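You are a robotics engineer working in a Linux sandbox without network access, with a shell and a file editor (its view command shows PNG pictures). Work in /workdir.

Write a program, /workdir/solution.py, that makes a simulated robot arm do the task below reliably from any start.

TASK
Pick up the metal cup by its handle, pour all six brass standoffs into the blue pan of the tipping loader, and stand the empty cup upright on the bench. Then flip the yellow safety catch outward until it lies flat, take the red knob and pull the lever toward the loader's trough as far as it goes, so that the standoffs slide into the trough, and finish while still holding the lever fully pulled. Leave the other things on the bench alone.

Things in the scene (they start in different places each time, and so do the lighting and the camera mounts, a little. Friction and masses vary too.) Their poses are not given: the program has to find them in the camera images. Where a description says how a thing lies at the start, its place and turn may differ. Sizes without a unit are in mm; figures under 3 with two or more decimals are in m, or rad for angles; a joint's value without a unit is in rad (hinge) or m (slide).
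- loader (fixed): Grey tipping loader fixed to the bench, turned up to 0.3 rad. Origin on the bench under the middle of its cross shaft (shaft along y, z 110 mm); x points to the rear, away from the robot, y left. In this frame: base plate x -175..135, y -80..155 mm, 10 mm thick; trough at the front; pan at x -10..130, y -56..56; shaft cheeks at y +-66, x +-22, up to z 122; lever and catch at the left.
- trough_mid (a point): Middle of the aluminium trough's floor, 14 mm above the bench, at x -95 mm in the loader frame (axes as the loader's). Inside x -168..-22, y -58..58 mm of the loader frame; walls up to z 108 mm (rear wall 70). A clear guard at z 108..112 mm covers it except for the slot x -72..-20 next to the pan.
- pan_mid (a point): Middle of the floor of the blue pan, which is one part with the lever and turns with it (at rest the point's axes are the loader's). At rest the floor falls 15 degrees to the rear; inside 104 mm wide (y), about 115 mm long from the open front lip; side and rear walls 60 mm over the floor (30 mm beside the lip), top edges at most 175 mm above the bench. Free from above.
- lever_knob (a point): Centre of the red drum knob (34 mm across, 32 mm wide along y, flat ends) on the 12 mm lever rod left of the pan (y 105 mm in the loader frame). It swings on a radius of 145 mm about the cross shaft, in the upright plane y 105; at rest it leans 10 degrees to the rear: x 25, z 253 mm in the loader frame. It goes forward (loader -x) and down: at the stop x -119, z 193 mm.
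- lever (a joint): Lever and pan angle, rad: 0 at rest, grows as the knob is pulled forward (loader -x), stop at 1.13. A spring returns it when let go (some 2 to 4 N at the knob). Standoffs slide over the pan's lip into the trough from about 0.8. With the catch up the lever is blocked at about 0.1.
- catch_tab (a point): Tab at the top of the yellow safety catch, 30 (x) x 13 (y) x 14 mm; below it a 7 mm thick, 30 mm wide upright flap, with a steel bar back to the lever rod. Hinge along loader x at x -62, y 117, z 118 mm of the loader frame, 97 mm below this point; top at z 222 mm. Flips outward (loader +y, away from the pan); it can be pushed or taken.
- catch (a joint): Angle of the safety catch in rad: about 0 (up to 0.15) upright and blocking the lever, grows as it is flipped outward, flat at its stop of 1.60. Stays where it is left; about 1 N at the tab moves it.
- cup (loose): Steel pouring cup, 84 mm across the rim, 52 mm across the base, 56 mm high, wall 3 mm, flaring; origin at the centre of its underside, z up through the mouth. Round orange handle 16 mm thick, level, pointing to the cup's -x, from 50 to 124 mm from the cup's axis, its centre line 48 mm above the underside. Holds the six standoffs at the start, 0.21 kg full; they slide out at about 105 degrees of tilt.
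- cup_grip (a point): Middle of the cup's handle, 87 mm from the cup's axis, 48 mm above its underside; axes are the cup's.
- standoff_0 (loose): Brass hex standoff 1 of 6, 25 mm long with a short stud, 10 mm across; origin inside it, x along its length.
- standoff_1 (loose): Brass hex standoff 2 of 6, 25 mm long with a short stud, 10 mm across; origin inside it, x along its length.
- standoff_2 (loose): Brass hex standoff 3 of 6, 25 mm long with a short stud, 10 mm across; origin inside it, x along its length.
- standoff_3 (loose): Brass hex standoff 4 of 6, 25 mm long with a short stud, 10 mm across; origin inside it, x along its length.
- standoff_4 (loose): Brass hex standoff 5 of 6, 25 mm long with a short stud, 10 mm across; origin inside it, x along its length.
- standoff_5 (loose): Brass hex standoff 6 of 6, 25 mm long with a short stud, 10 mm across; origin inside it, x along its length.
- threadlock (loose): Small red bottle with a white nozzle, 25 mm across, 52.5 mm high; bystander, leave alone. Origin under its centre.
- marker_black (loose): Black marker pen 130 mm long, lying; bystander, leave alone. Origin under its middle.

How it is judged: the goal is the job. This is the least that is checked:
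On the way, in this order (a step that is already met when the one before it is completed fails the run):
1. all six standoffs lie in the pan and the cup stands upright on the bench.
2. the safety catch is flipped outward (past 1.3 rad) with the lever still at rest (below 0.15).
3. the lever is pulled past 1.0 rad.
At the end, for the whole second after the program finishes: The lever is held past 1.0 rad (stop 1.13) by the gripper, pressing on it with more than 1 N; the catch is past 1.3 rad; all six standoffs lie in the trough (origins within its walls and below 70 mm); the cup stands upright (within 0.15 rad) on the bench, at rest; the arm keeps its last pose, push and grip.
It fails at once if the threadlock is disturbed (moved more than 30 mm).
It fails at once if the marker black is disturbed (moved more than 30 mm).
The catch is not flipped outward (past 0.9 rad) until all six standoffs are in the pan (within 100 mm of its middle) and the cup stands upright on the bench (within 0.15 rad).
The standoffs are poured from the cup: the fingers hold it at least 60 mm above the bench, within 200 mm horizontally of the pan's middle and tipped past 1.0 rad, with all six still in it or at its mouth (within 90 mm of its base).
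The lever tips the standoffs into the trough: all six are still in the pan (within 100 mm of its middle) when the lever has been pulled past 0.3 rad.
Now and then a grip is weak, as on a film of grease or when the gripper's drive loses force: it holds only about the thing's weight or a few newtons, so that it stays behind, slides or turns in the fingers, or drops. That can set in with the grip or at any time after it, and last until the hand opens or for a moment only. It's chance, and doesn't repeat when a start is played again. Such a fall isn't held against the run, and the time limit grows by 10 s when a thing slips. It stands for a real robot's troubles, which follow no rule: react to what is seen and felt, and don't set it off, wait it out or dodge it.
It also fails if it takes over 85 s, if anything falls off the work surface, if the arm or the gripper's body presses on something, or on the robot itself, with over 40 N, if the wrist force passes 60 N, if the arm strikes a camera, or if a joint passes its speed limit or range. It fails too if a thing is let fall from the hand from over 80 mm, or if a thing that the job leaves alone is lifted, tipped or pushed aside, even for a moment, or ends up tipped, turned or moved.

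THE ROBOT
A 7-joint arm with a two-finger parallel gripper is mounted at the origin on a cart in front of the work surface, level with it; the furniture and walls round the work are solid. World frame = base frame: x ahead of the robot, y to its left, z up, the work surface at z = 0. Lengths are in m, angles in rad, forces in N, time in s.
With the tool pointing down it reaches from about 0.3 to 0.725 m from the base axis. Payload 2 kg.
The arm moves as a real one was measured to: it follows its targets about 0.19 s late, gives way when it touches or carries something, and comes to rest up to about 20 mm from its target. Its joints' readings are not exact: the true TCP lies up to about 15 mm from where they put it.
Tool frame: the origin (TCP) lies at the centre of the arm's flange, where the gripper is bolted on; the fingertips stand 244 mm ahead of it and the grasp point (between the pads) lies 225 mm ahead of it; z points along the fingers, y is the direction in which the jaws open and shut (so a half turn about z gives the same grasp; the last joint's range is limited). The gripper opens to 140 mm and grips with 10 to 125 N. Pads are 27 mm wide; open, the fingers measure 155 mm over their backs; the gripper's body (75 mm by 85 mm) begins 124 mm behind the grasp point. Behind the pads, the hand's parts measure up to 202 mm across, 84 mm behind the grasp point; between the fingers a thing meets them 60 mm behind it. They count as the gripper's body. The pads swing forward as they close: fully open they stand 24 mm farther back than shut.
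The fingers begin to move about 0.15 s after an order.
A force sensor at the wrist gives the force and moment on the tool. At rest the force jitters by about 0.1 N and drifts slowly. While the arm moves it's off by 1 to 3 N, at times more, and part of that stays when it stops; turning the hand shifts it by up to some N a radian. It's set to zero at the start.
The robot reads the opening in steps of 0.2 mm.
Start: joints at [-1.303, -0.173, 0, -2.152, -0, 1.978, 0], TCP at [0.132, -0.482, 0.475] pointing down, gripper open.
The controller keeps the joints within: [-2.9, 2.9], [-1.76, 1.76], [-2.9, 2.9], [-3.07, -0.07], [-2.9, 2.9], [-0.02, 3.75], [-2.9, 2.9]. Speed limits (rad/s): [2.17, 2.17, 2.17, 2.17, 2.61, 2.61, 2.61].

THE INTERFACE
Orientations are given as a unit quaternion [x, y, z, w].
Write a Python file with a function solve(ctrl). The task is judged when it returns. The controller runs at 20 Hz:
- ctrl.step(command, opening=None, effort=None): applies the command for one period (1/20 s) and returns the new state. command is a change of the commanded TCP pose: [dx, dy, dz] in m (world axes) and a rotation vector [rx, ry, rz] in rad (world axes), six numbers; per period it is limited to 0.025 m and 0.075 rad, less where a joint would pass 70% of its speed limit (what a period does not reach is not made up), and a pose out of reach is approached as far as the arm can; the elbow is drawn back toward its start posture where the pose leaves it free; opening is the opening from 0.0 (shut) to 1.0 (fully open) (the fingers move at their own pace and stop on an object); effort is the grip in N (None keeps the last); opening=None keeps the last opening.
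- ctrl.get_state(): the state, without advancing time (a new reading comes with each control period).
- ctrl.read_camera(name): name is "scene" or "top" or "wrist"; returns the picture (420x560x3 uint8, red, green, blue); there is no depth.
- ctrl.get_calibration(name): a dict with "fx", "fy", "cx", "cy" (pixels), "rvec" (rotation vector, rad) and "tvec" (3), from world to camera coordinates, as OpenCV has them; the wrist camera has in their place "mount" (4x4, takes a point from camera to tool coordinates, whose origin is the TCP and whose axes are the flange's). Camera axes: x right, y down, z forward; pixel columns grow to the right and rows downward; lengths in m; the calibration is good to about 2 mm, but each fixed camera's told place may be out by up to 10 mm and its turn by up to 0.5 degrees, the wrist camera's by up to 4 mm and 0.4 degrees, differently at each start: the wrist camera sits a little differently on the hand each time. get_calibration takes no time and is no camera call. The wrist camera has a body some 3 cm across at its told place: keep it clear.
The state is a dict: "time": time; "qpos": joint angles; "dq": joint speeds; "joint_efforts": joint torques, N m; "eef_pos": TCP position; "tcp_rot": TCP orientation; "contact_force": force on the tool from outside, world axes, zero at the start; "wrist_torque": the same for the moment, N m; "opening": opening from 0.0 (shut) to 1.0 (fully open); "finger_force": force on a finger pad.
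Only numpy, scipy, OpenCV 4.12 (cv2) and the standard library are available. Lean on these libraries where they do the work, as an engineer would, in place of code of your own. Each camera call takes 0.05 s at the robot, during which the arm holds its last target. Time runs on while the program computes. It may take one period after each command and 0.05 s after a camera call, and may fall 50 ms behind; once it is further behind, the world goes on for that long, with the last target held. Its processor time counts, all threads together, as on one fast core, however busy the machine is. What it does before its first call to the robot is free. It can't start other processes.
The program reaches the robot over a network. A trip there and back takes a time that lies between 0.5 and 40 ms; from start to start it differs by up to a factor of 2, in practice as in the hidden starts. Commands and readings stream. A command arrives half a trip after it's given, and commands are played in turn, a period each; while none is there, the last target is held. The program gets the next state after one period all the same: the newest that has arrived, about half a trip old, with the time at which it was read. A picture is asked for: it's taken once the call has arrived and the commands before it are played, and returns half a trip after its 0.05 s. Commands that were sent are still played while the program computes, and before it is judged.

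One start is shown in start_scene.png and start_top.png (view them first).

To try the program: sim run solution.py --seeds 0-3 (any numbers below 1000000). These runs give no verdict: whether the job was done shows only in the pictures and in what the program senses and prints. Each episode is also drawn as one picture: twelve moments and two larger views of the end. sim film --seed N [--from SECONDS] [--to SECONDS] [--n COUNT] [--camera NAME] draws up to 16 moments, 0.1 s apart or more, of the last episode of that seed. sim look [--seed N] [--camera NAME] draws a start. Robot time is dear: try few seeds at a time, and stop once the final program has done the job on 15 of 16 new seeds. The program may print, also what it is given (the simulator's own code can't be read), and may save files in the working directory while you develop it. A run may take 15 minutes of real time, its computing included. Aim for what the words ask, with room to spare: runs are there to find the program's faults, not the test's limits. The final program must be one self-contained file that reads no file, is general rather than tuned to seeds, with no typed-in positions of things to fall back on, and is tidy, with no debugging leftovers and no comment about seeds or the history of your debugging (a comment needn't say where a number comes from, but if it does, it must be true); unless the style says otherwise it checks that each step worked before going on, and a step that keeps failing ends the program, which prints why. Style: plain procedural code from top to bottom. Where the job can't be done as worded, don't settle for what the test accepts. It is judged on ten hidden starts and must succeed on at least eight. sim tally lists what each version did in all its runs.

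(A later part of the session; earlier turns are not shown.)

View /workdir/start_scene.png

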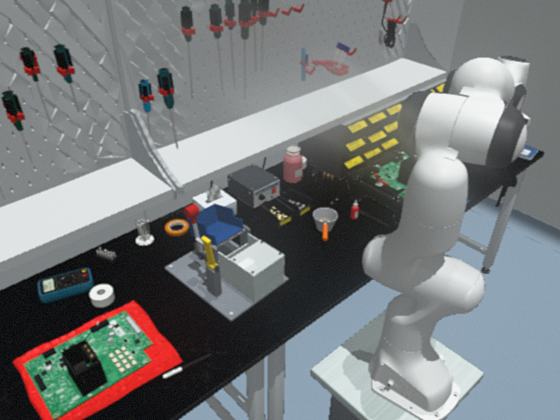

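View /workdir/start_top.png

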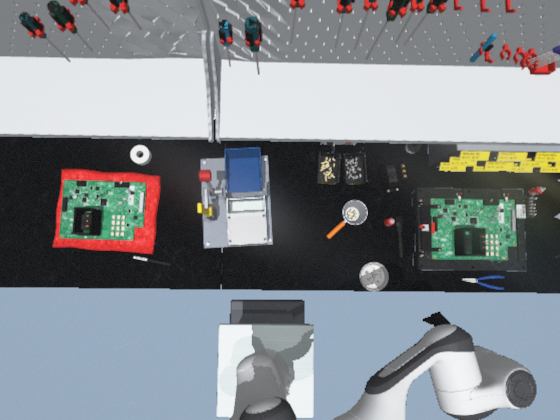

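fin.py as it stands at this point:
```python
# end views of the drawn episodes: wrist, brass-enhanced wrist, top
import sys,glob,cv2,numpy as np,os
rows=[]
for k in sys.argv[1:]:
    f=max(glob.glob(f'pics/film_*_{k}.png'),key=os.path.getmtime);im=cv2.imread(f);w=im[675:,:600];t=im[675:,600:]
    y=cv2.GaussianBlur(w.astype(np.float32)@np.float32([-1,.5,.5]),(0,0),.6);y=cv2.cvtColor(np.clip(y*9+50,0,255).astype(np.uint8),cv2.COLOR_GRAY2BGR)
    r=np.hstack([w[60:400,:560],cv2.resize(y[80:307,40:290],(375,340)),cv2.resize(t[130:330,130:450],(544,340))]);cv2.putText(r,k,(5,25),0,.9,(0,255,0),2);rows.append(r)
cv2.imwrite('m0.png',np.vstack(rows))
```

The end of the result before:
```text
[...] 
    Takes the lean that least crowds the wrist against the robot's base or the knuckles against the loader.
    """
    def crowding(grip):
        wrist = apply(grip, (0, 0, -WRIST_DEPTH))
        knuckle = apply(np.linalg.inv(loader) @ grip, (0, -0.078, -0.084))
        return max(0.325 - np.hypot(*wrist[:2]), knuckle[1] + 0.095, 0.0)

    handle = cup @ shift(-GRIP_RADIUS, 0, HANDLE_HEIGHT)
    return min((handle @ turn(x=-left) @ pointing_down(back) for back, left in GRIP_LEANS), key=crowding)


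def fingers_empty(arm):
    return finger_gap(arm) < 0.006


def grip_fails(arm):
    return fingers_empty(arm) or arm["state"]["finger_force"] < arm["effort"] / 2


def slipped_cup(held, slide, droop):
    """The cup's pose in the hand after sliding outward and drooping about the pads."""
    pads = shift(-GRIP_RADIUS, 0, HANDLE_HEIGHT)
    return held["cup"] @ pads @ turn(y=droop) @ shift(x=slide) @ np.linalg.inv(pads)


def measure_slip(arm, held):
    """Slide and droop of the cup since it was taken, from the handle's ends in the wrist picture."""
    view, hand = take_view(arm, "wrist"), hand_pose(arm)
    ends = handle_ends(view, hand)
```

```bash
cd /workdir; md5sum solution.py; sim run solution.py --seeds 104-107; ls -t pics | head
```

```text
f4b749b6e2958e5563a7a10aec58dd7b  solution.py
seed 104: ran (50.13 s)
  peaks (forces smoothed over 0.04 s; joint_speed as a share of its limit): {'wrist_N': 12.37, 'joint_speed': 0.56}
  printed:
    Done: the standoffs are in the trough and the lever is held at its stop.
seed 105: ran (49.8 s)
  peaks (forces smoothed over 0.04 s; joint_speed as a share of its limit): {'wrist_N': 13.87, 'joint_speed': 0.53}
  printed:
    Done: the standoffs are in the trough and the lever is held at its stop.
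seed 106: ran (52.81 s)
  peaks (forces smoothed over 0.04 s; joint_speed as a share of its limit): {'wrist_N': 16.56, 'joint_speed': 0.55}
  printed:
    Done: the standoffs are in the trough and the lever is held at its stop.
seed 107: ran (53.35 s)
  peaks (forces smoothed over 0.04 s; joint_speed as a share of its limit): {'wrist_N': 10.3, 'joint_speed': 0.53}
  printed:
    Done: the standoffs are in the trough and the lever is held at its stop.
seed 104 drawn, picture: /workdir/pics/film_104_104.png
seed 105 drawn, picture: /workdir/pics/film_104_105.png
seed 106 drawn, picture: /workdir/pics/film_104_106.png
seed 107 drawn, picture: /workdir/pics/film_104_107.png
4 run
film_104_107.png
film_104_106.png
film_104_105.png
film_104_104.png
film_52_103.png
film_52_102.png
film_52_101.png
film_48_9.png
film_48_5.png
film_46_5.png
```

```bash
cd /workdir; python3 fin.py 104 105 106 107
```

View /workdir/pics/film_104_104.png

View /workdir/m0.png

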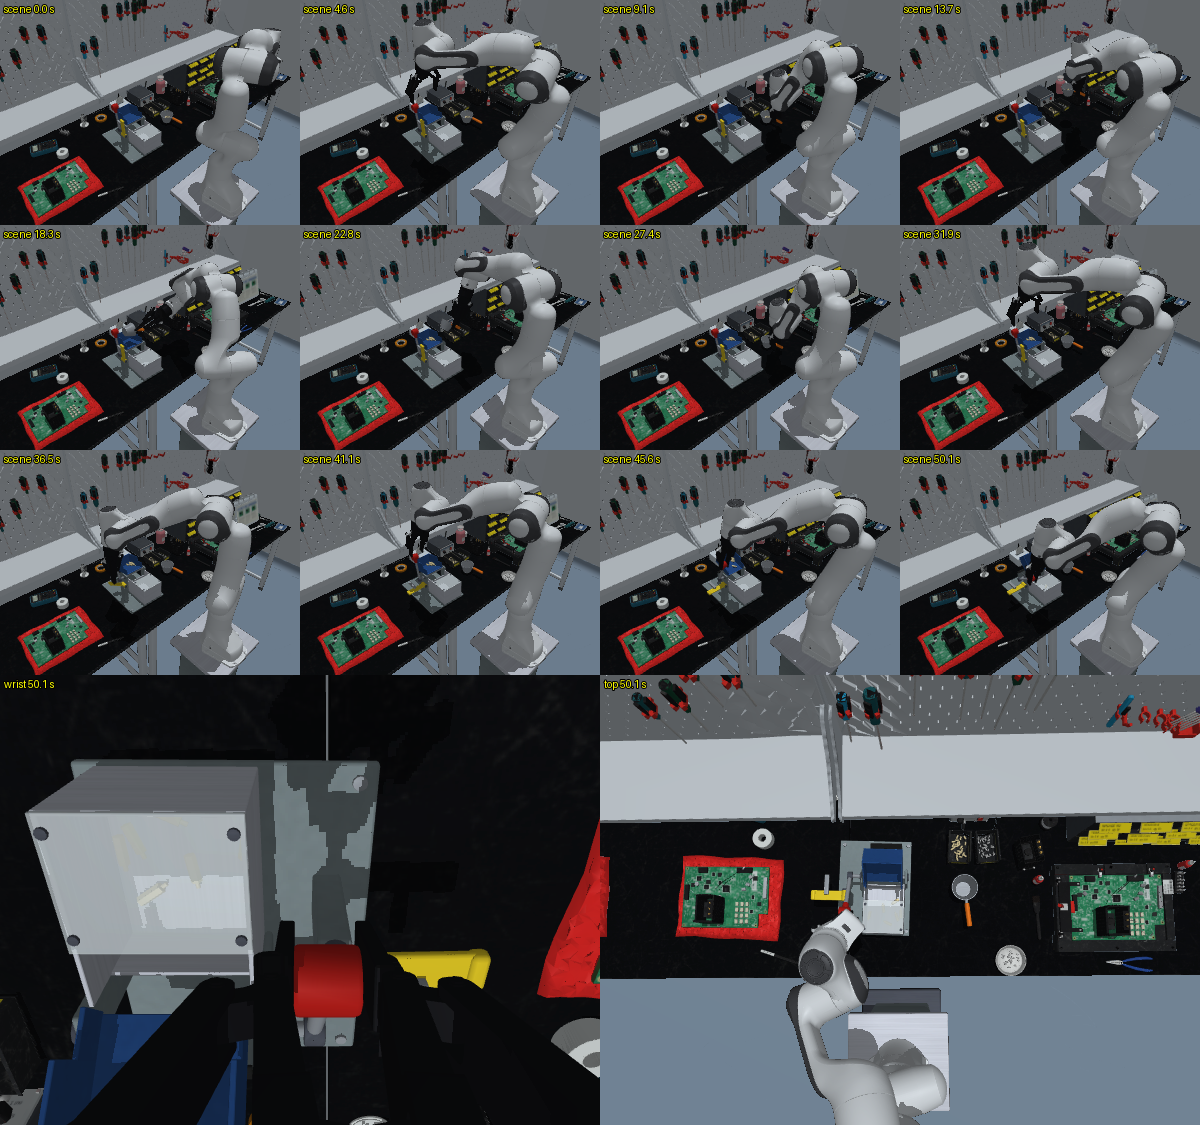

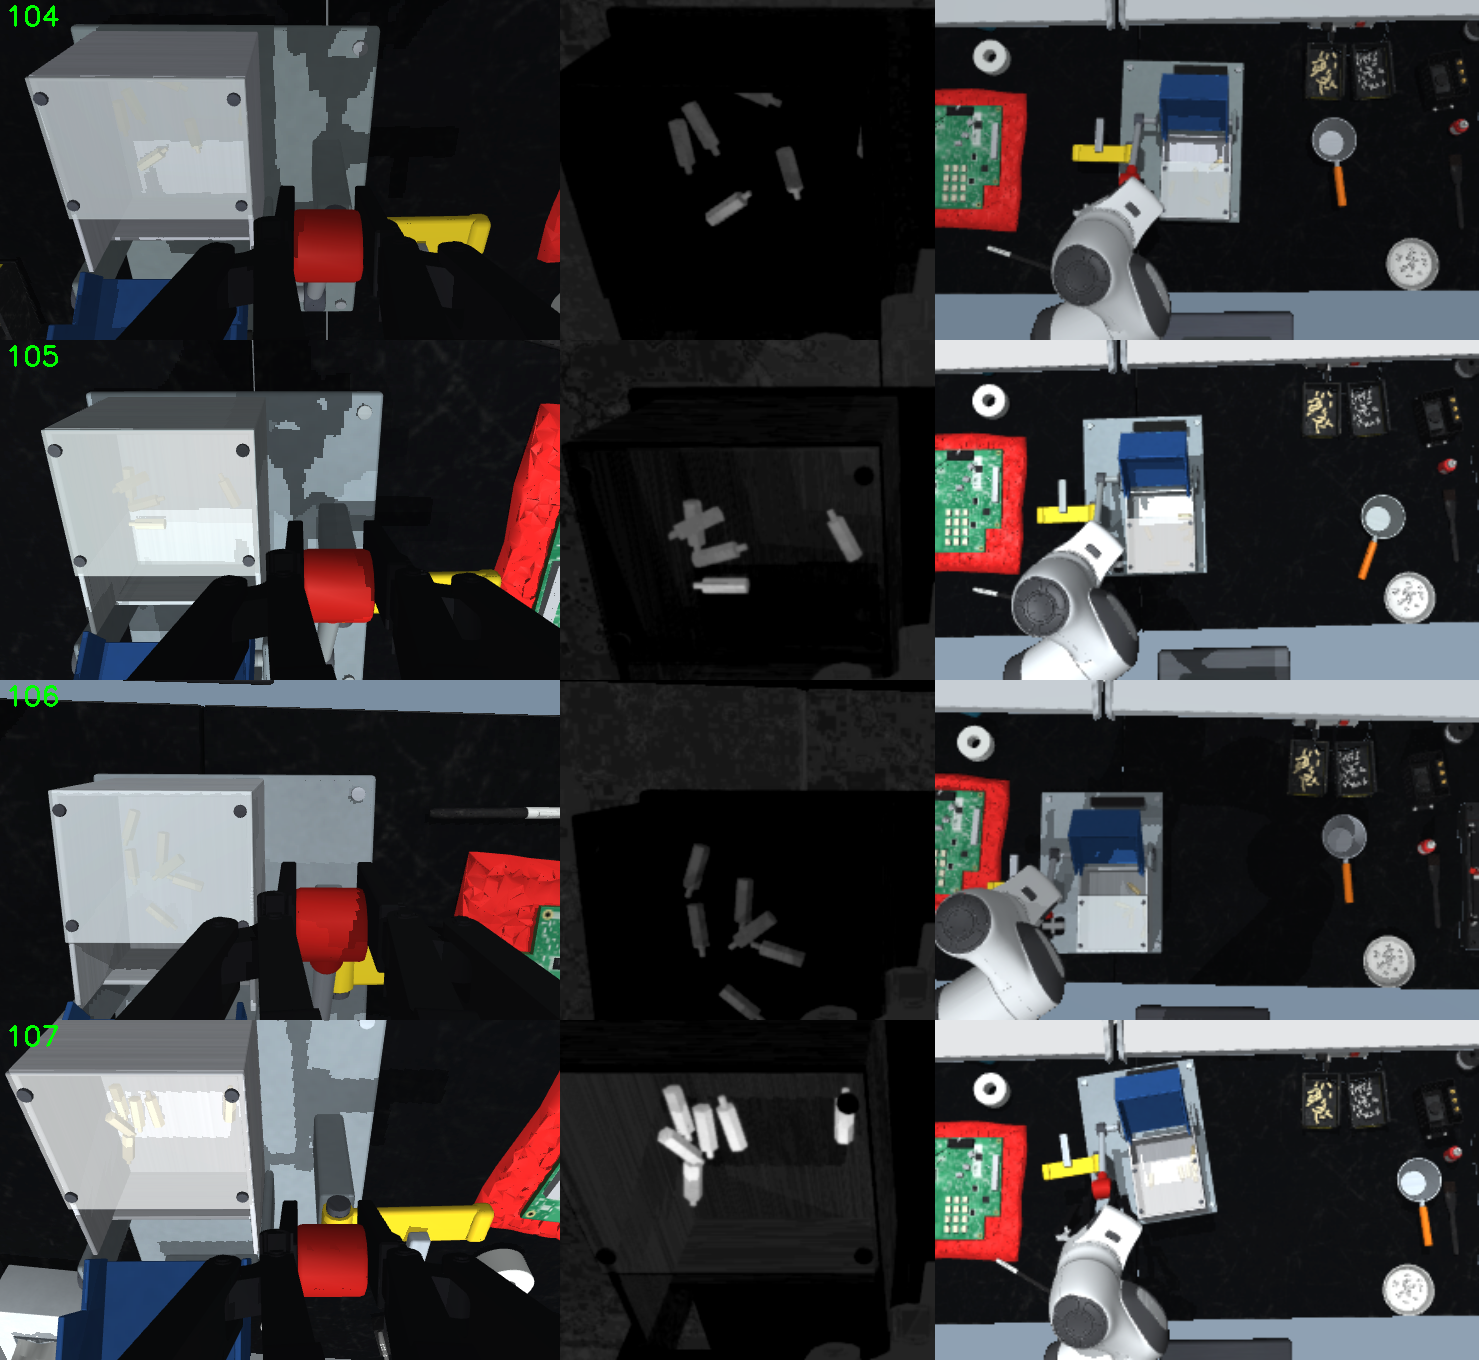

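```bash
cd /workdir; python3 - <<'E'
import cv2,numpy as np
im=cv2.imread('pics/film_104_105.png');w=im[675:,:600][170:270,95:195].astype(np.float32)
o=[]
for c in (w@np.float32([-1,.5,.5]),w[:,:,0],w[:,:,2]):
    lo,hi=np.percentile(c[10:70,15:],[1,99]);o.append(cv2.resize(np.clip((c-lo)/(hi-lo)*255,0,255).astype(np.uint8),None,fx=5,fy=5,interpolation=cv2.INTER_CUBIC))
cv2.imwrite('m1.png',np.hstack(o))
E
sim run solution.py --seeds 108-111; python3 fin.py 108 109 110 111
```

View /workdir/m1.png

View /workdir/m0.png

```text
seed 108: ran (51.97 s)
  peaks (forces smoothed over 0.04 s; joint_speed as a share of its limit): {'wrist_N': 14.59, 'joint_speed': 0.53}
  printed:
    Done: the standoffs are in the trough and the lever is held at its stop.
seed 109: ran (51.8 s)
  peaks (forces smoothed over 0.04 s; joint_speed as a share of its limit): {'wrist_N': 11.58, 'joint_speed': 0.55}
  printed:
    Done: the standoffs are in the trough and the lever is held at its stop.
seed 110: ran (50.33 s)
  peaks (forces smoothed over 0.04 s; joint_speed as a share of its limit): {'wrist_N': 12.23, 'joint_speed': 0.54}
  printed:
    Done: the standoffs are in the trough and the lever is held at its stop.
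seed 111: stopped at 85.00 s: out of time (85.0 s)
  peaks (forces smoothed over 0.04 s; joint_speed as a share of its limit): {'wrist_N': 4.63, 'joint_speed': 0.44}
seed 108 drawn, picture: /workdir/pics/film_108_108.png
seed 109 drawn, picture: /workdir/pics/film_108_109.png
seed 110 drawn, picture: /workdir/pics/film_108_110.png
seed 111 drawn, picture: /workdir/pics/film_108_111.png
4 run
```

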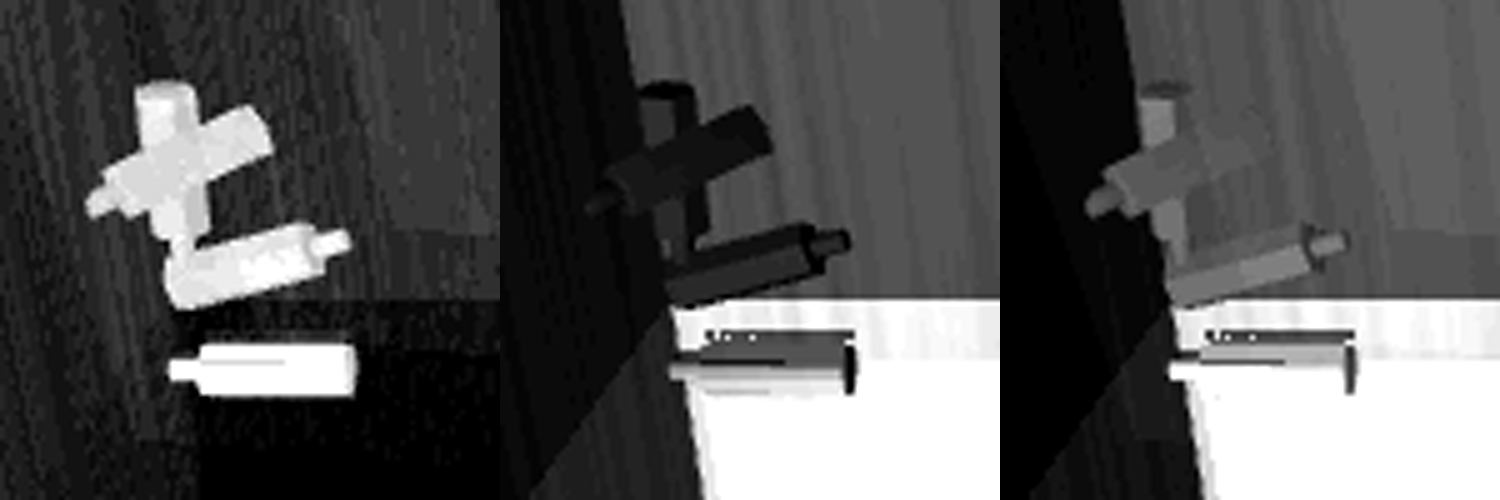

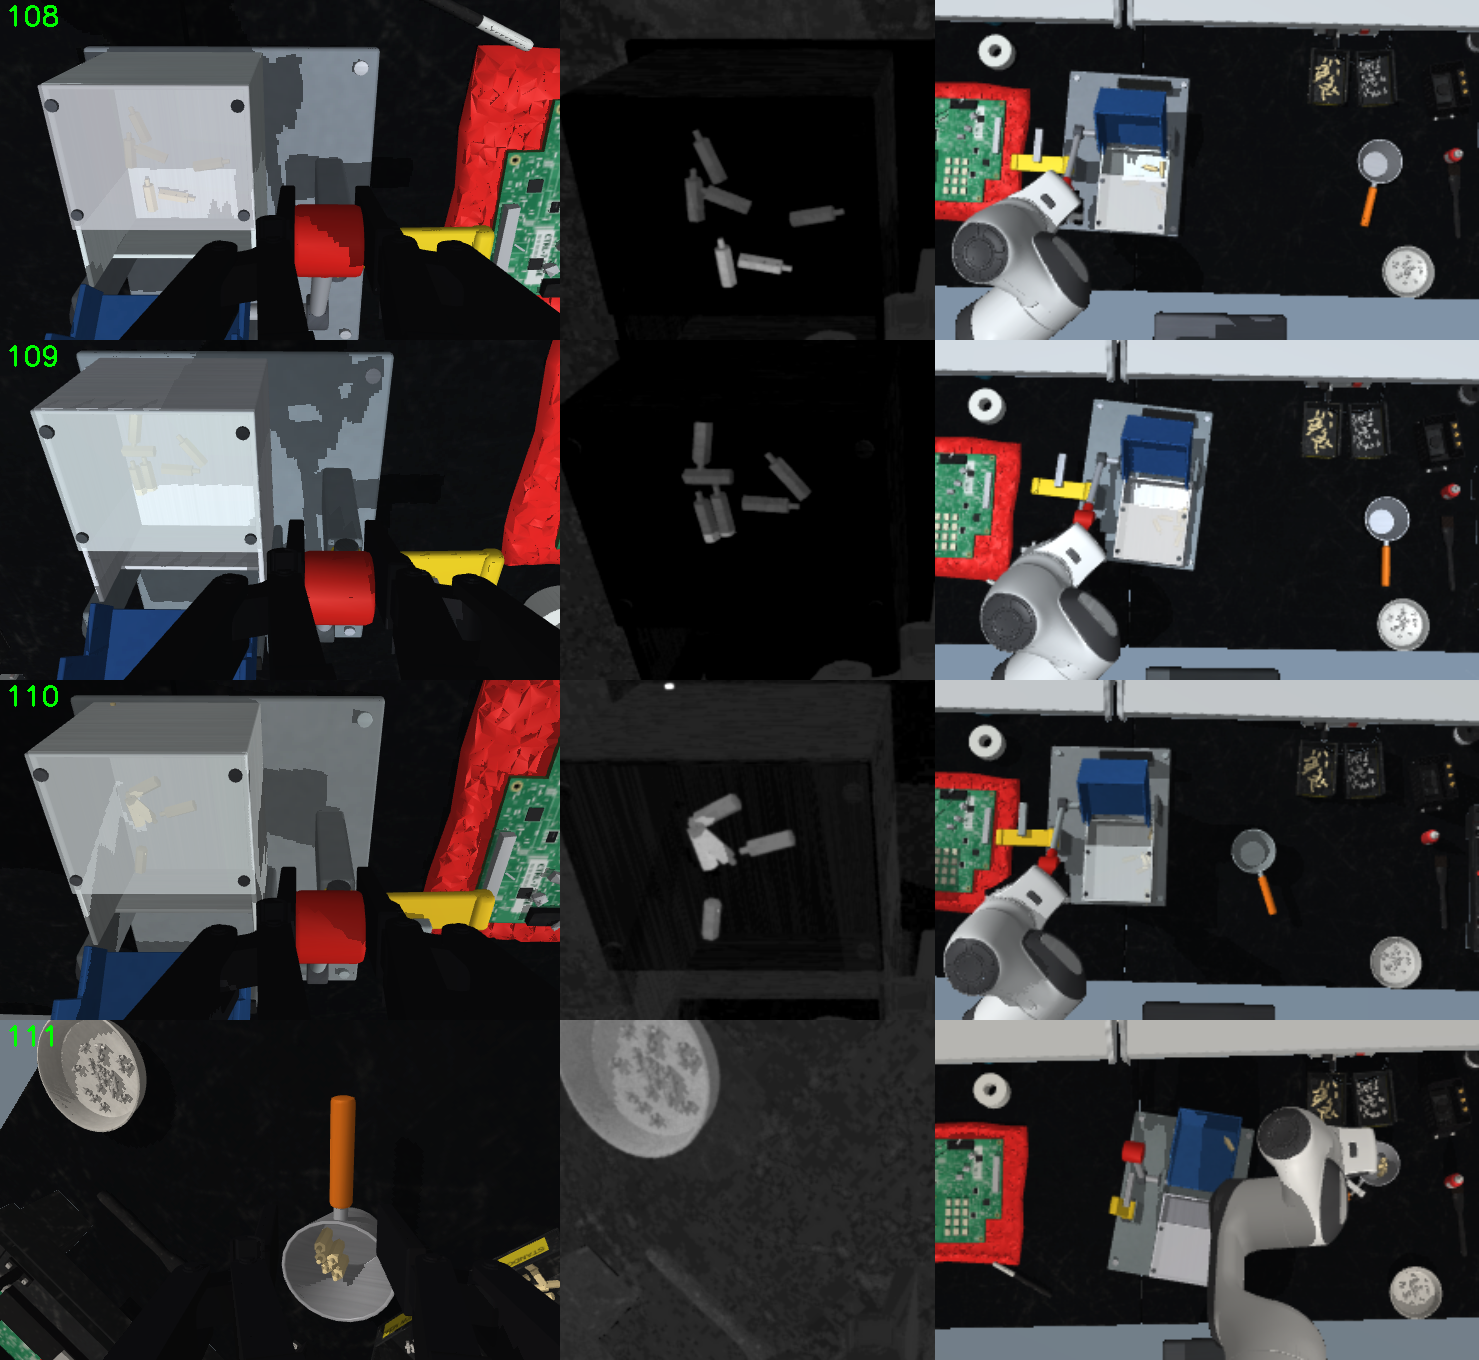

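View /workdir/pics/film_108_111.png

```bash
cd /workdir; sim film --seed 111 --from 15 --to 25 --n 16 --camera wrist; sim film --seed 105 --from 45.5 --to 48.5 --n 16 --camera wrist;  sim film --seed 105 --from 31 --to 33 --n 4 --camera wrist
```

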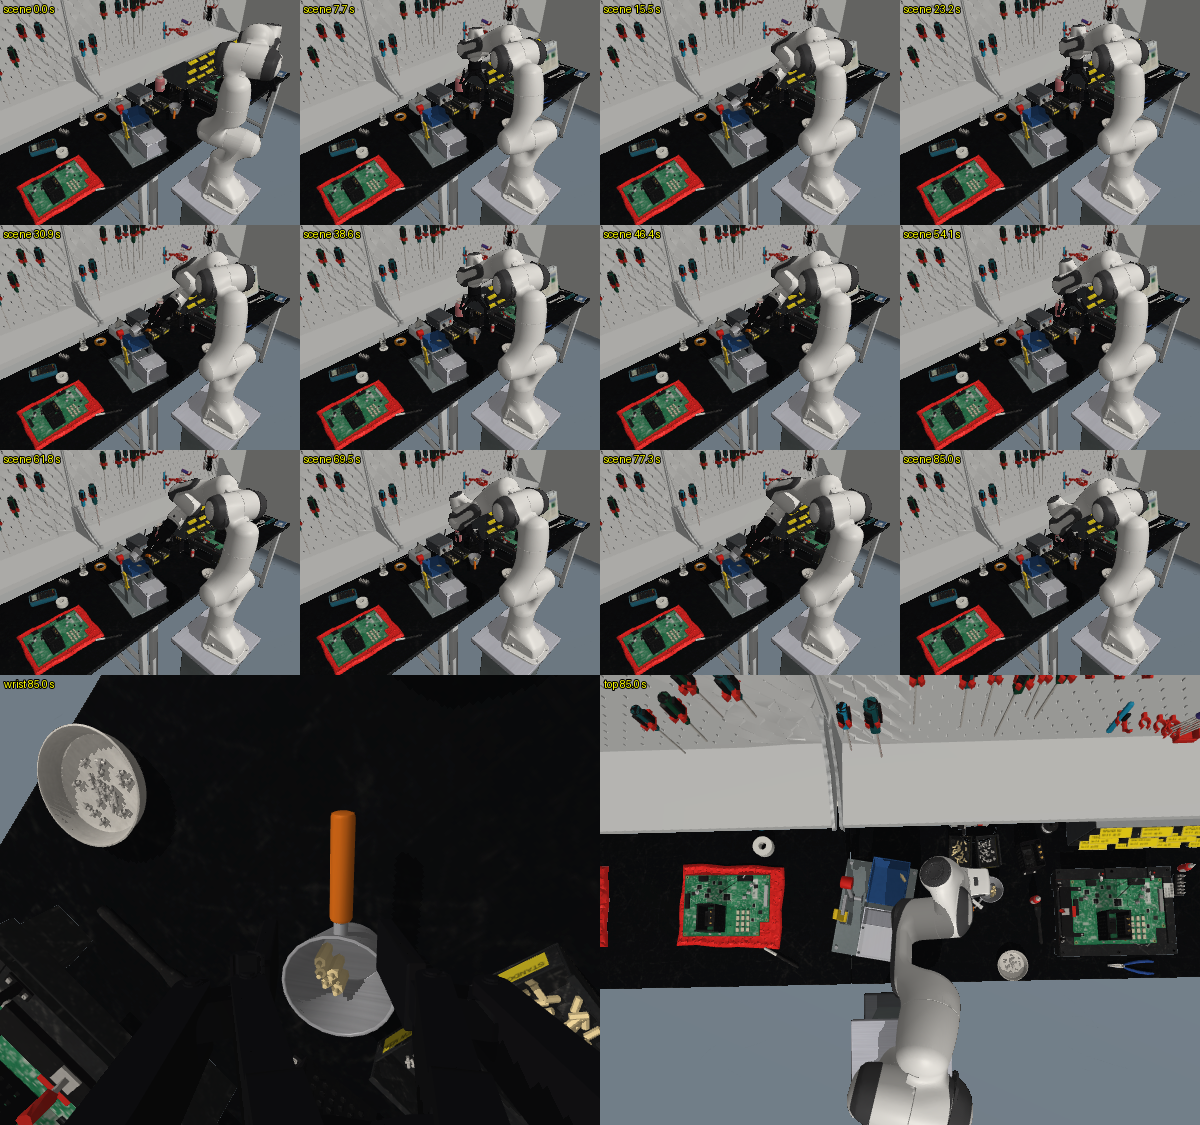

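```text
picture: /workdir/pics/part_2_111.png
picture: /workdir/pics/part_3_105.png
picture: /workdir/pics/part_4_105.png
```

View /workdir/pics/part_2_111.png

View /workdir/pics/part_3_105.png

View /workdir/pics/part_4_105.png

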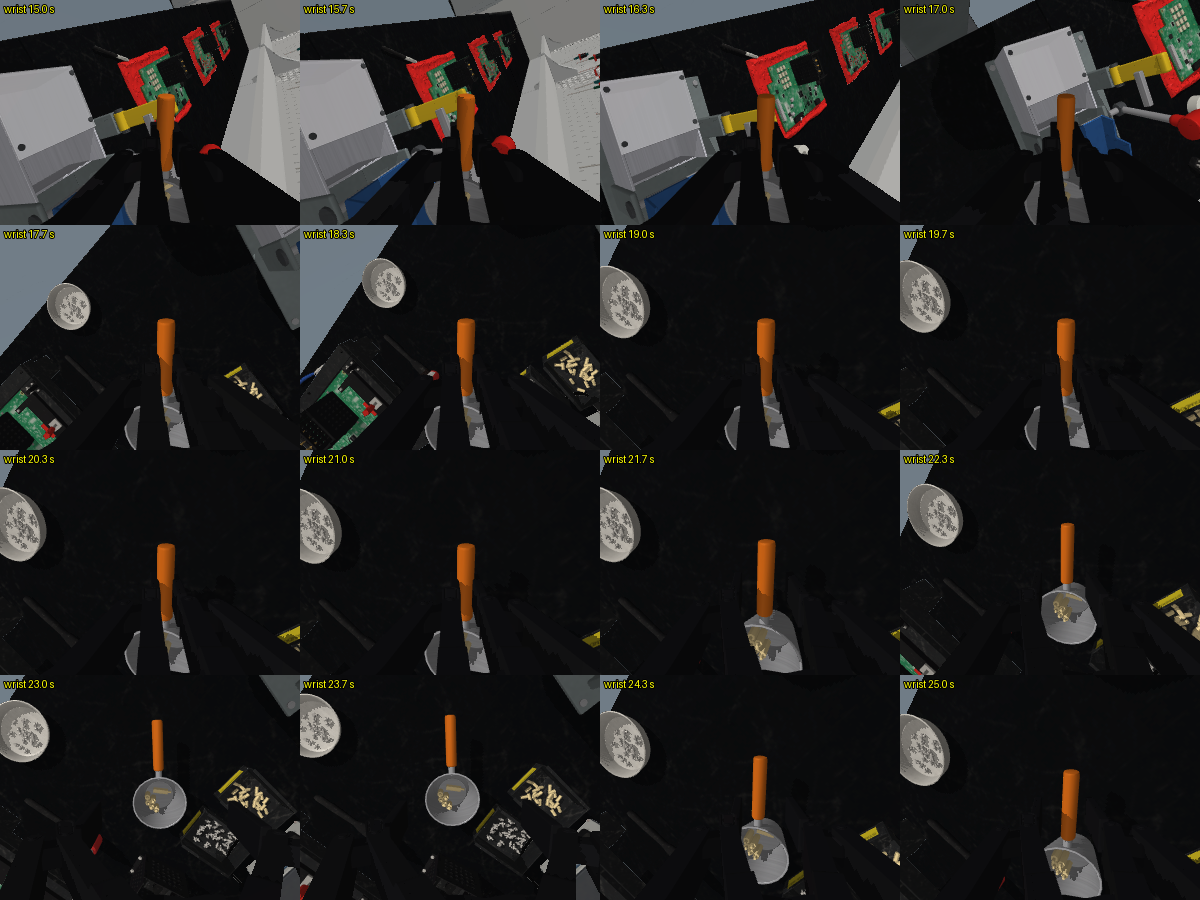

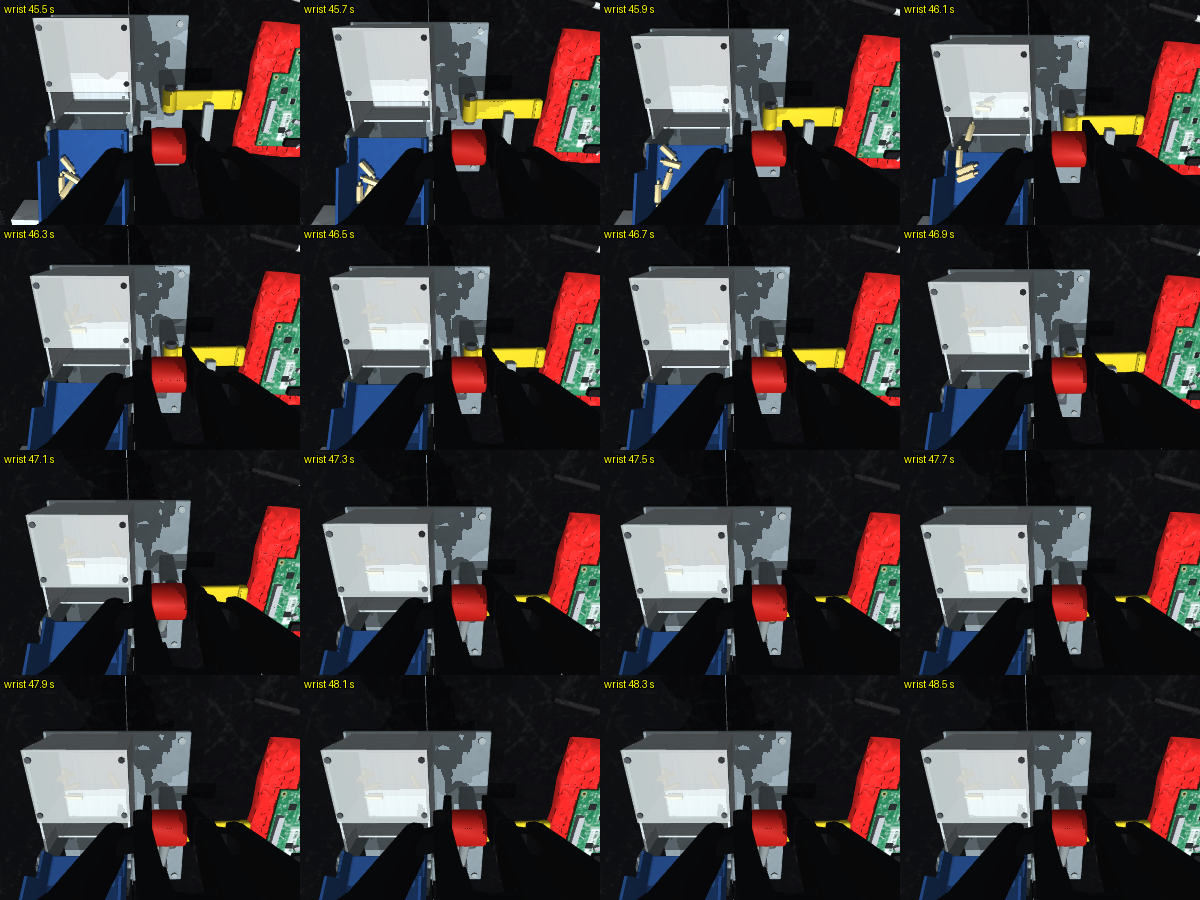

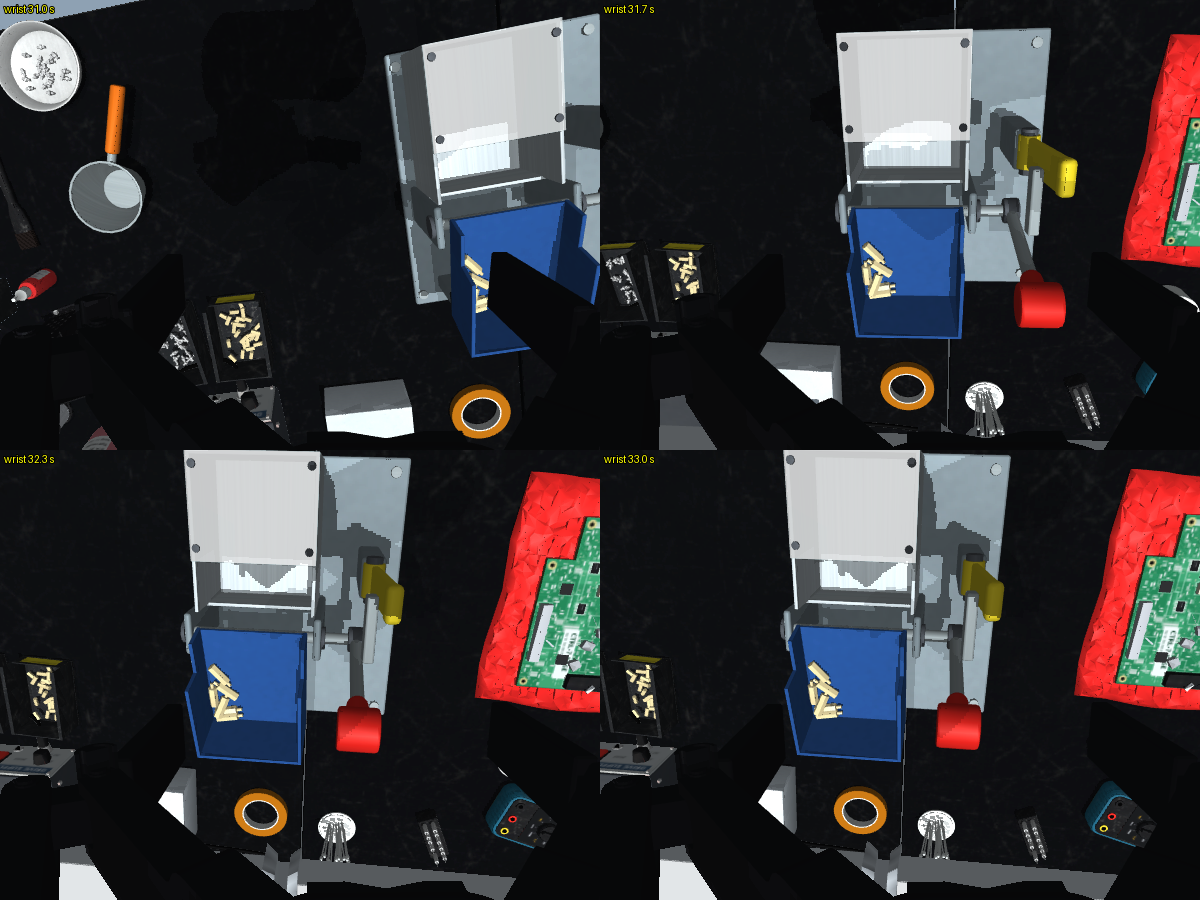

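```bash
cd /workdir; sim film --seed 111 --from 15.4 --to 15.7 --n 4 --camera wrist; cat an.py; cat wrap.py
```

```text
picture: /workdir/pics/part_5_111.png
import sys,numpy as np,solution as S
from show import load
np.set_printoptions(linewidth=200,suppress=True,precision=1)
class C:
    def __init__(s,D,i): s.D=D;s.i=i
    def read_camera(s,n): return s.D['shots'][s.i][1]
    def get_state(s): return s.D['shots'][s.i][2]
    def get_calibration(s,n): return s.D['cal'][n]
def view(D,i): return S.take_view({'ctrl':C(D,i)},D['shots'][i][0])
def hand(s): return S.hand_pose({'state':s})
if __name__=='__main__':
  D=load(sys.argv[1])
  top=view(D,0);L0=S.find_loader(top);cup=S.find_cup(top)
  L,ca,m=S.fit_loader(view(D,1),L0,.05,(.04,.008),1);cup,_=S.fit_cup(view(D,2),cup)
  for i in (4,7):
    L2,c2,m=S.fit_loader(view(D,i),L,ca,(.02,.008),1);print('pourview',S.apply(np.linalg.inv(L)@L2,(.04,0,.18))*1e3,m)
  ih=np.linalg.inv(S.handle_grip(np.eye(4)))
  for i,(n,_,s) in enumerate(D['shots']):
    if n=='wrist' and .08<s['opening']<.13:
        v=view(D,i);H=hand(s)
        f=lambda p:H@S.shift(p[0],p[3],p[1])@S.turn(y=p[2])@ih
        p,m=S.fit_outlines([v],lambda p:[('orange',S.apply(f(p),S.HANDLE))],[0,0,0,0],[.02,.004,.3,.004],(.02,.008));print('inhand',round(s['time'],1),p*1e3,m)
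  for c,o,e,s in D['log'][::3]:
    if .08<s['opening']<.13:
        K=np.linalg.inv(L)@hand(s)@ih;t=np.degrees(np.arccos(K[2,2]))
        if t>55:
            lip=S.apply(K@S.turn(z=-S.POUR_SIDE),(.042,0,.056));des=[np.interp(t,S.POUR_PATH[:,0],S.POUR_PATH[:,i]) for i in(1,2,3)]
            print('%.1f %.0f'%(s['time'],t),lip*1e3,(lip-des-[min(.055,S.shelf_gap(top,L0)-.032),0,0])*1e3)

_solve=solve
def solve(ctrl):
    import pickle,glob,builtins
    D={'cal':{n:ctrl.get_calibration(n) for n in ("scene","top","wrist")},'shots':[],'log':[],'say':[]}
    class W:
        def step(s,c,o=None,e=None):
            r=ctrl.step(c,o,e);D['log'].append((np.array(c),o,e,r));return r
        def get_state(s): return ctrl.get_state()
        def get_calibration(s,n): return ctrl.get_calibration(n)
        def read_camera(s,n):
            im=ctrl.read_camera(n);D['shots'].append((n,im,ctrl.get_state()));return im
    def pr(*a): builtins.print('%.1f'%ctrl.get_state()['time'],*a)
    globals()['print']=pr
    D['s0']=ctrl.get_state()
    try: _solve(W())
    finally:
        k='%s_%03d'%(int(D['cal']['top']['tvec'][0]*1e8)%10**8,len(glob.glob('rec/*.pkl')))
        builtins.print('rec',k);pickle.dump(D,open(f'rec/{k}.pkl','wb'))
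```

View /workdir/pics/part_5_111.png

```bash
cd /workdir; python3 - <<'E'
import cv2,numpy as np,solution as S,glob
im=cv2.imread('pics/part_5_111.png');o=[]
for r in(0,1):
  for c in(0,1):
    w=im[r*450:(r+1)*450,c*600:(c+1)*600][150:400,250:410];h=cv2.cvtColor(w,cv2.COLOR_BGR2HSV);m=S.colour_mask({'hsv':h},'orange')
    o.append(np.vstack([w,cv2.cvtColor(m,cv2.COLOR_GRAY2BGR)]))
    print(np.bincount(h[:,:,0][(h[:,:,1]>120)&(h[:,:,2]>80)],minlength=36)[:36])
cv2.imwrite('m1.png',cv2.resize(np.hstack(o),None,fx=2,fy=2,interpolation=0))
E
```

View /workdir/m1.png

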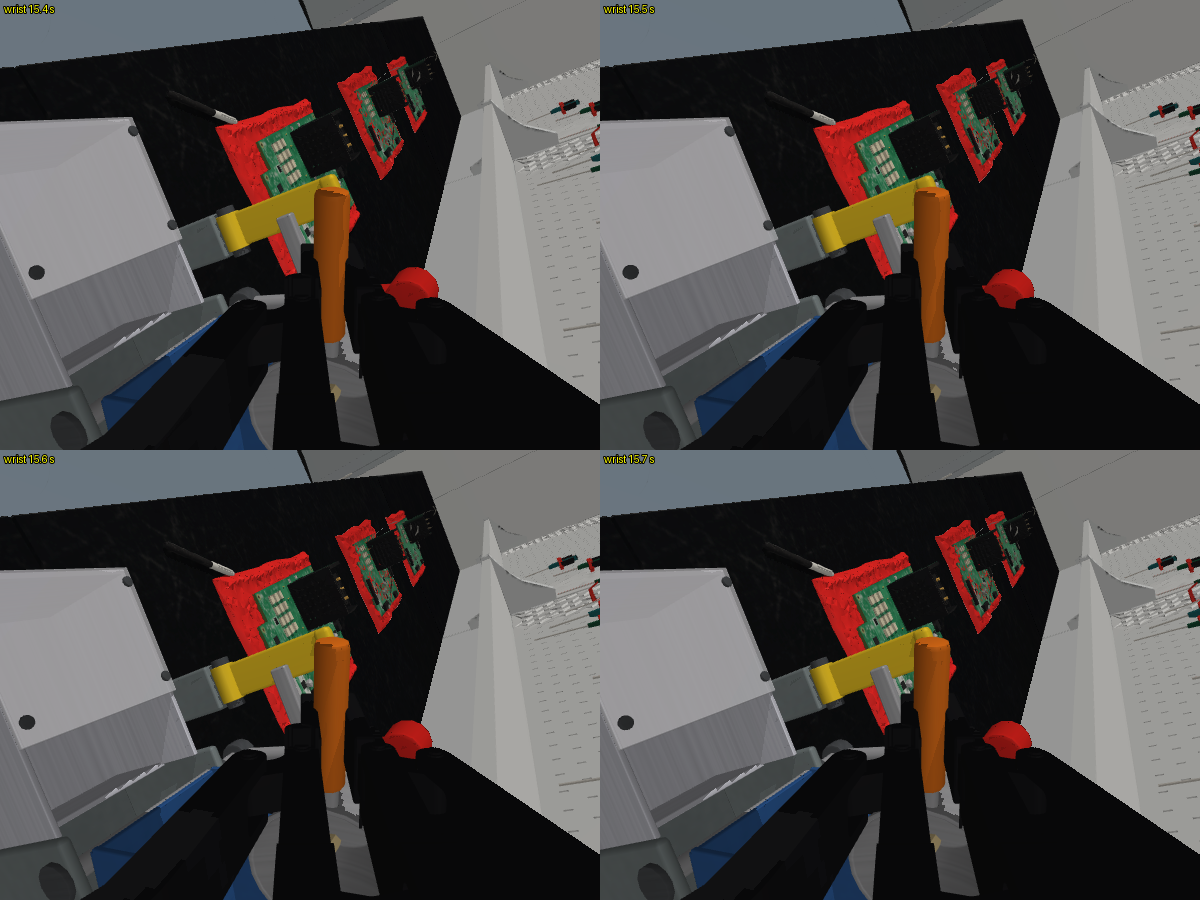

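```text
[ 674 1911   10    5    6    7   10   21    1   10    3    1   10 4410
    0    5    5    6    3    0    2    9    2    1 2428    1    4    3
    3    0    3    0    3    5    4    5]
[ 624 1800    6   13    5    5    7   20    4   14    1    3    8 4412
    0    2    8    2    4    0    1    8    4    0 2379    1    2    3
    2    0    1    2    0    3    2    4]
[ 607 1729    9   11    6    8   11   19    3   12    2    2    7 4413
    0    3    7    1    6    1    1    6    2    0 2351    0    1    1
    5    0    1    1    3    6    7    6]
[ 586 1711    7   11    8    7   10   17    8   10    2    2    7 4412
    0    3    6    1    7    1    1    5    2    1 2338    0    1    4
    1    1    1    1    1    2    6    4]
```

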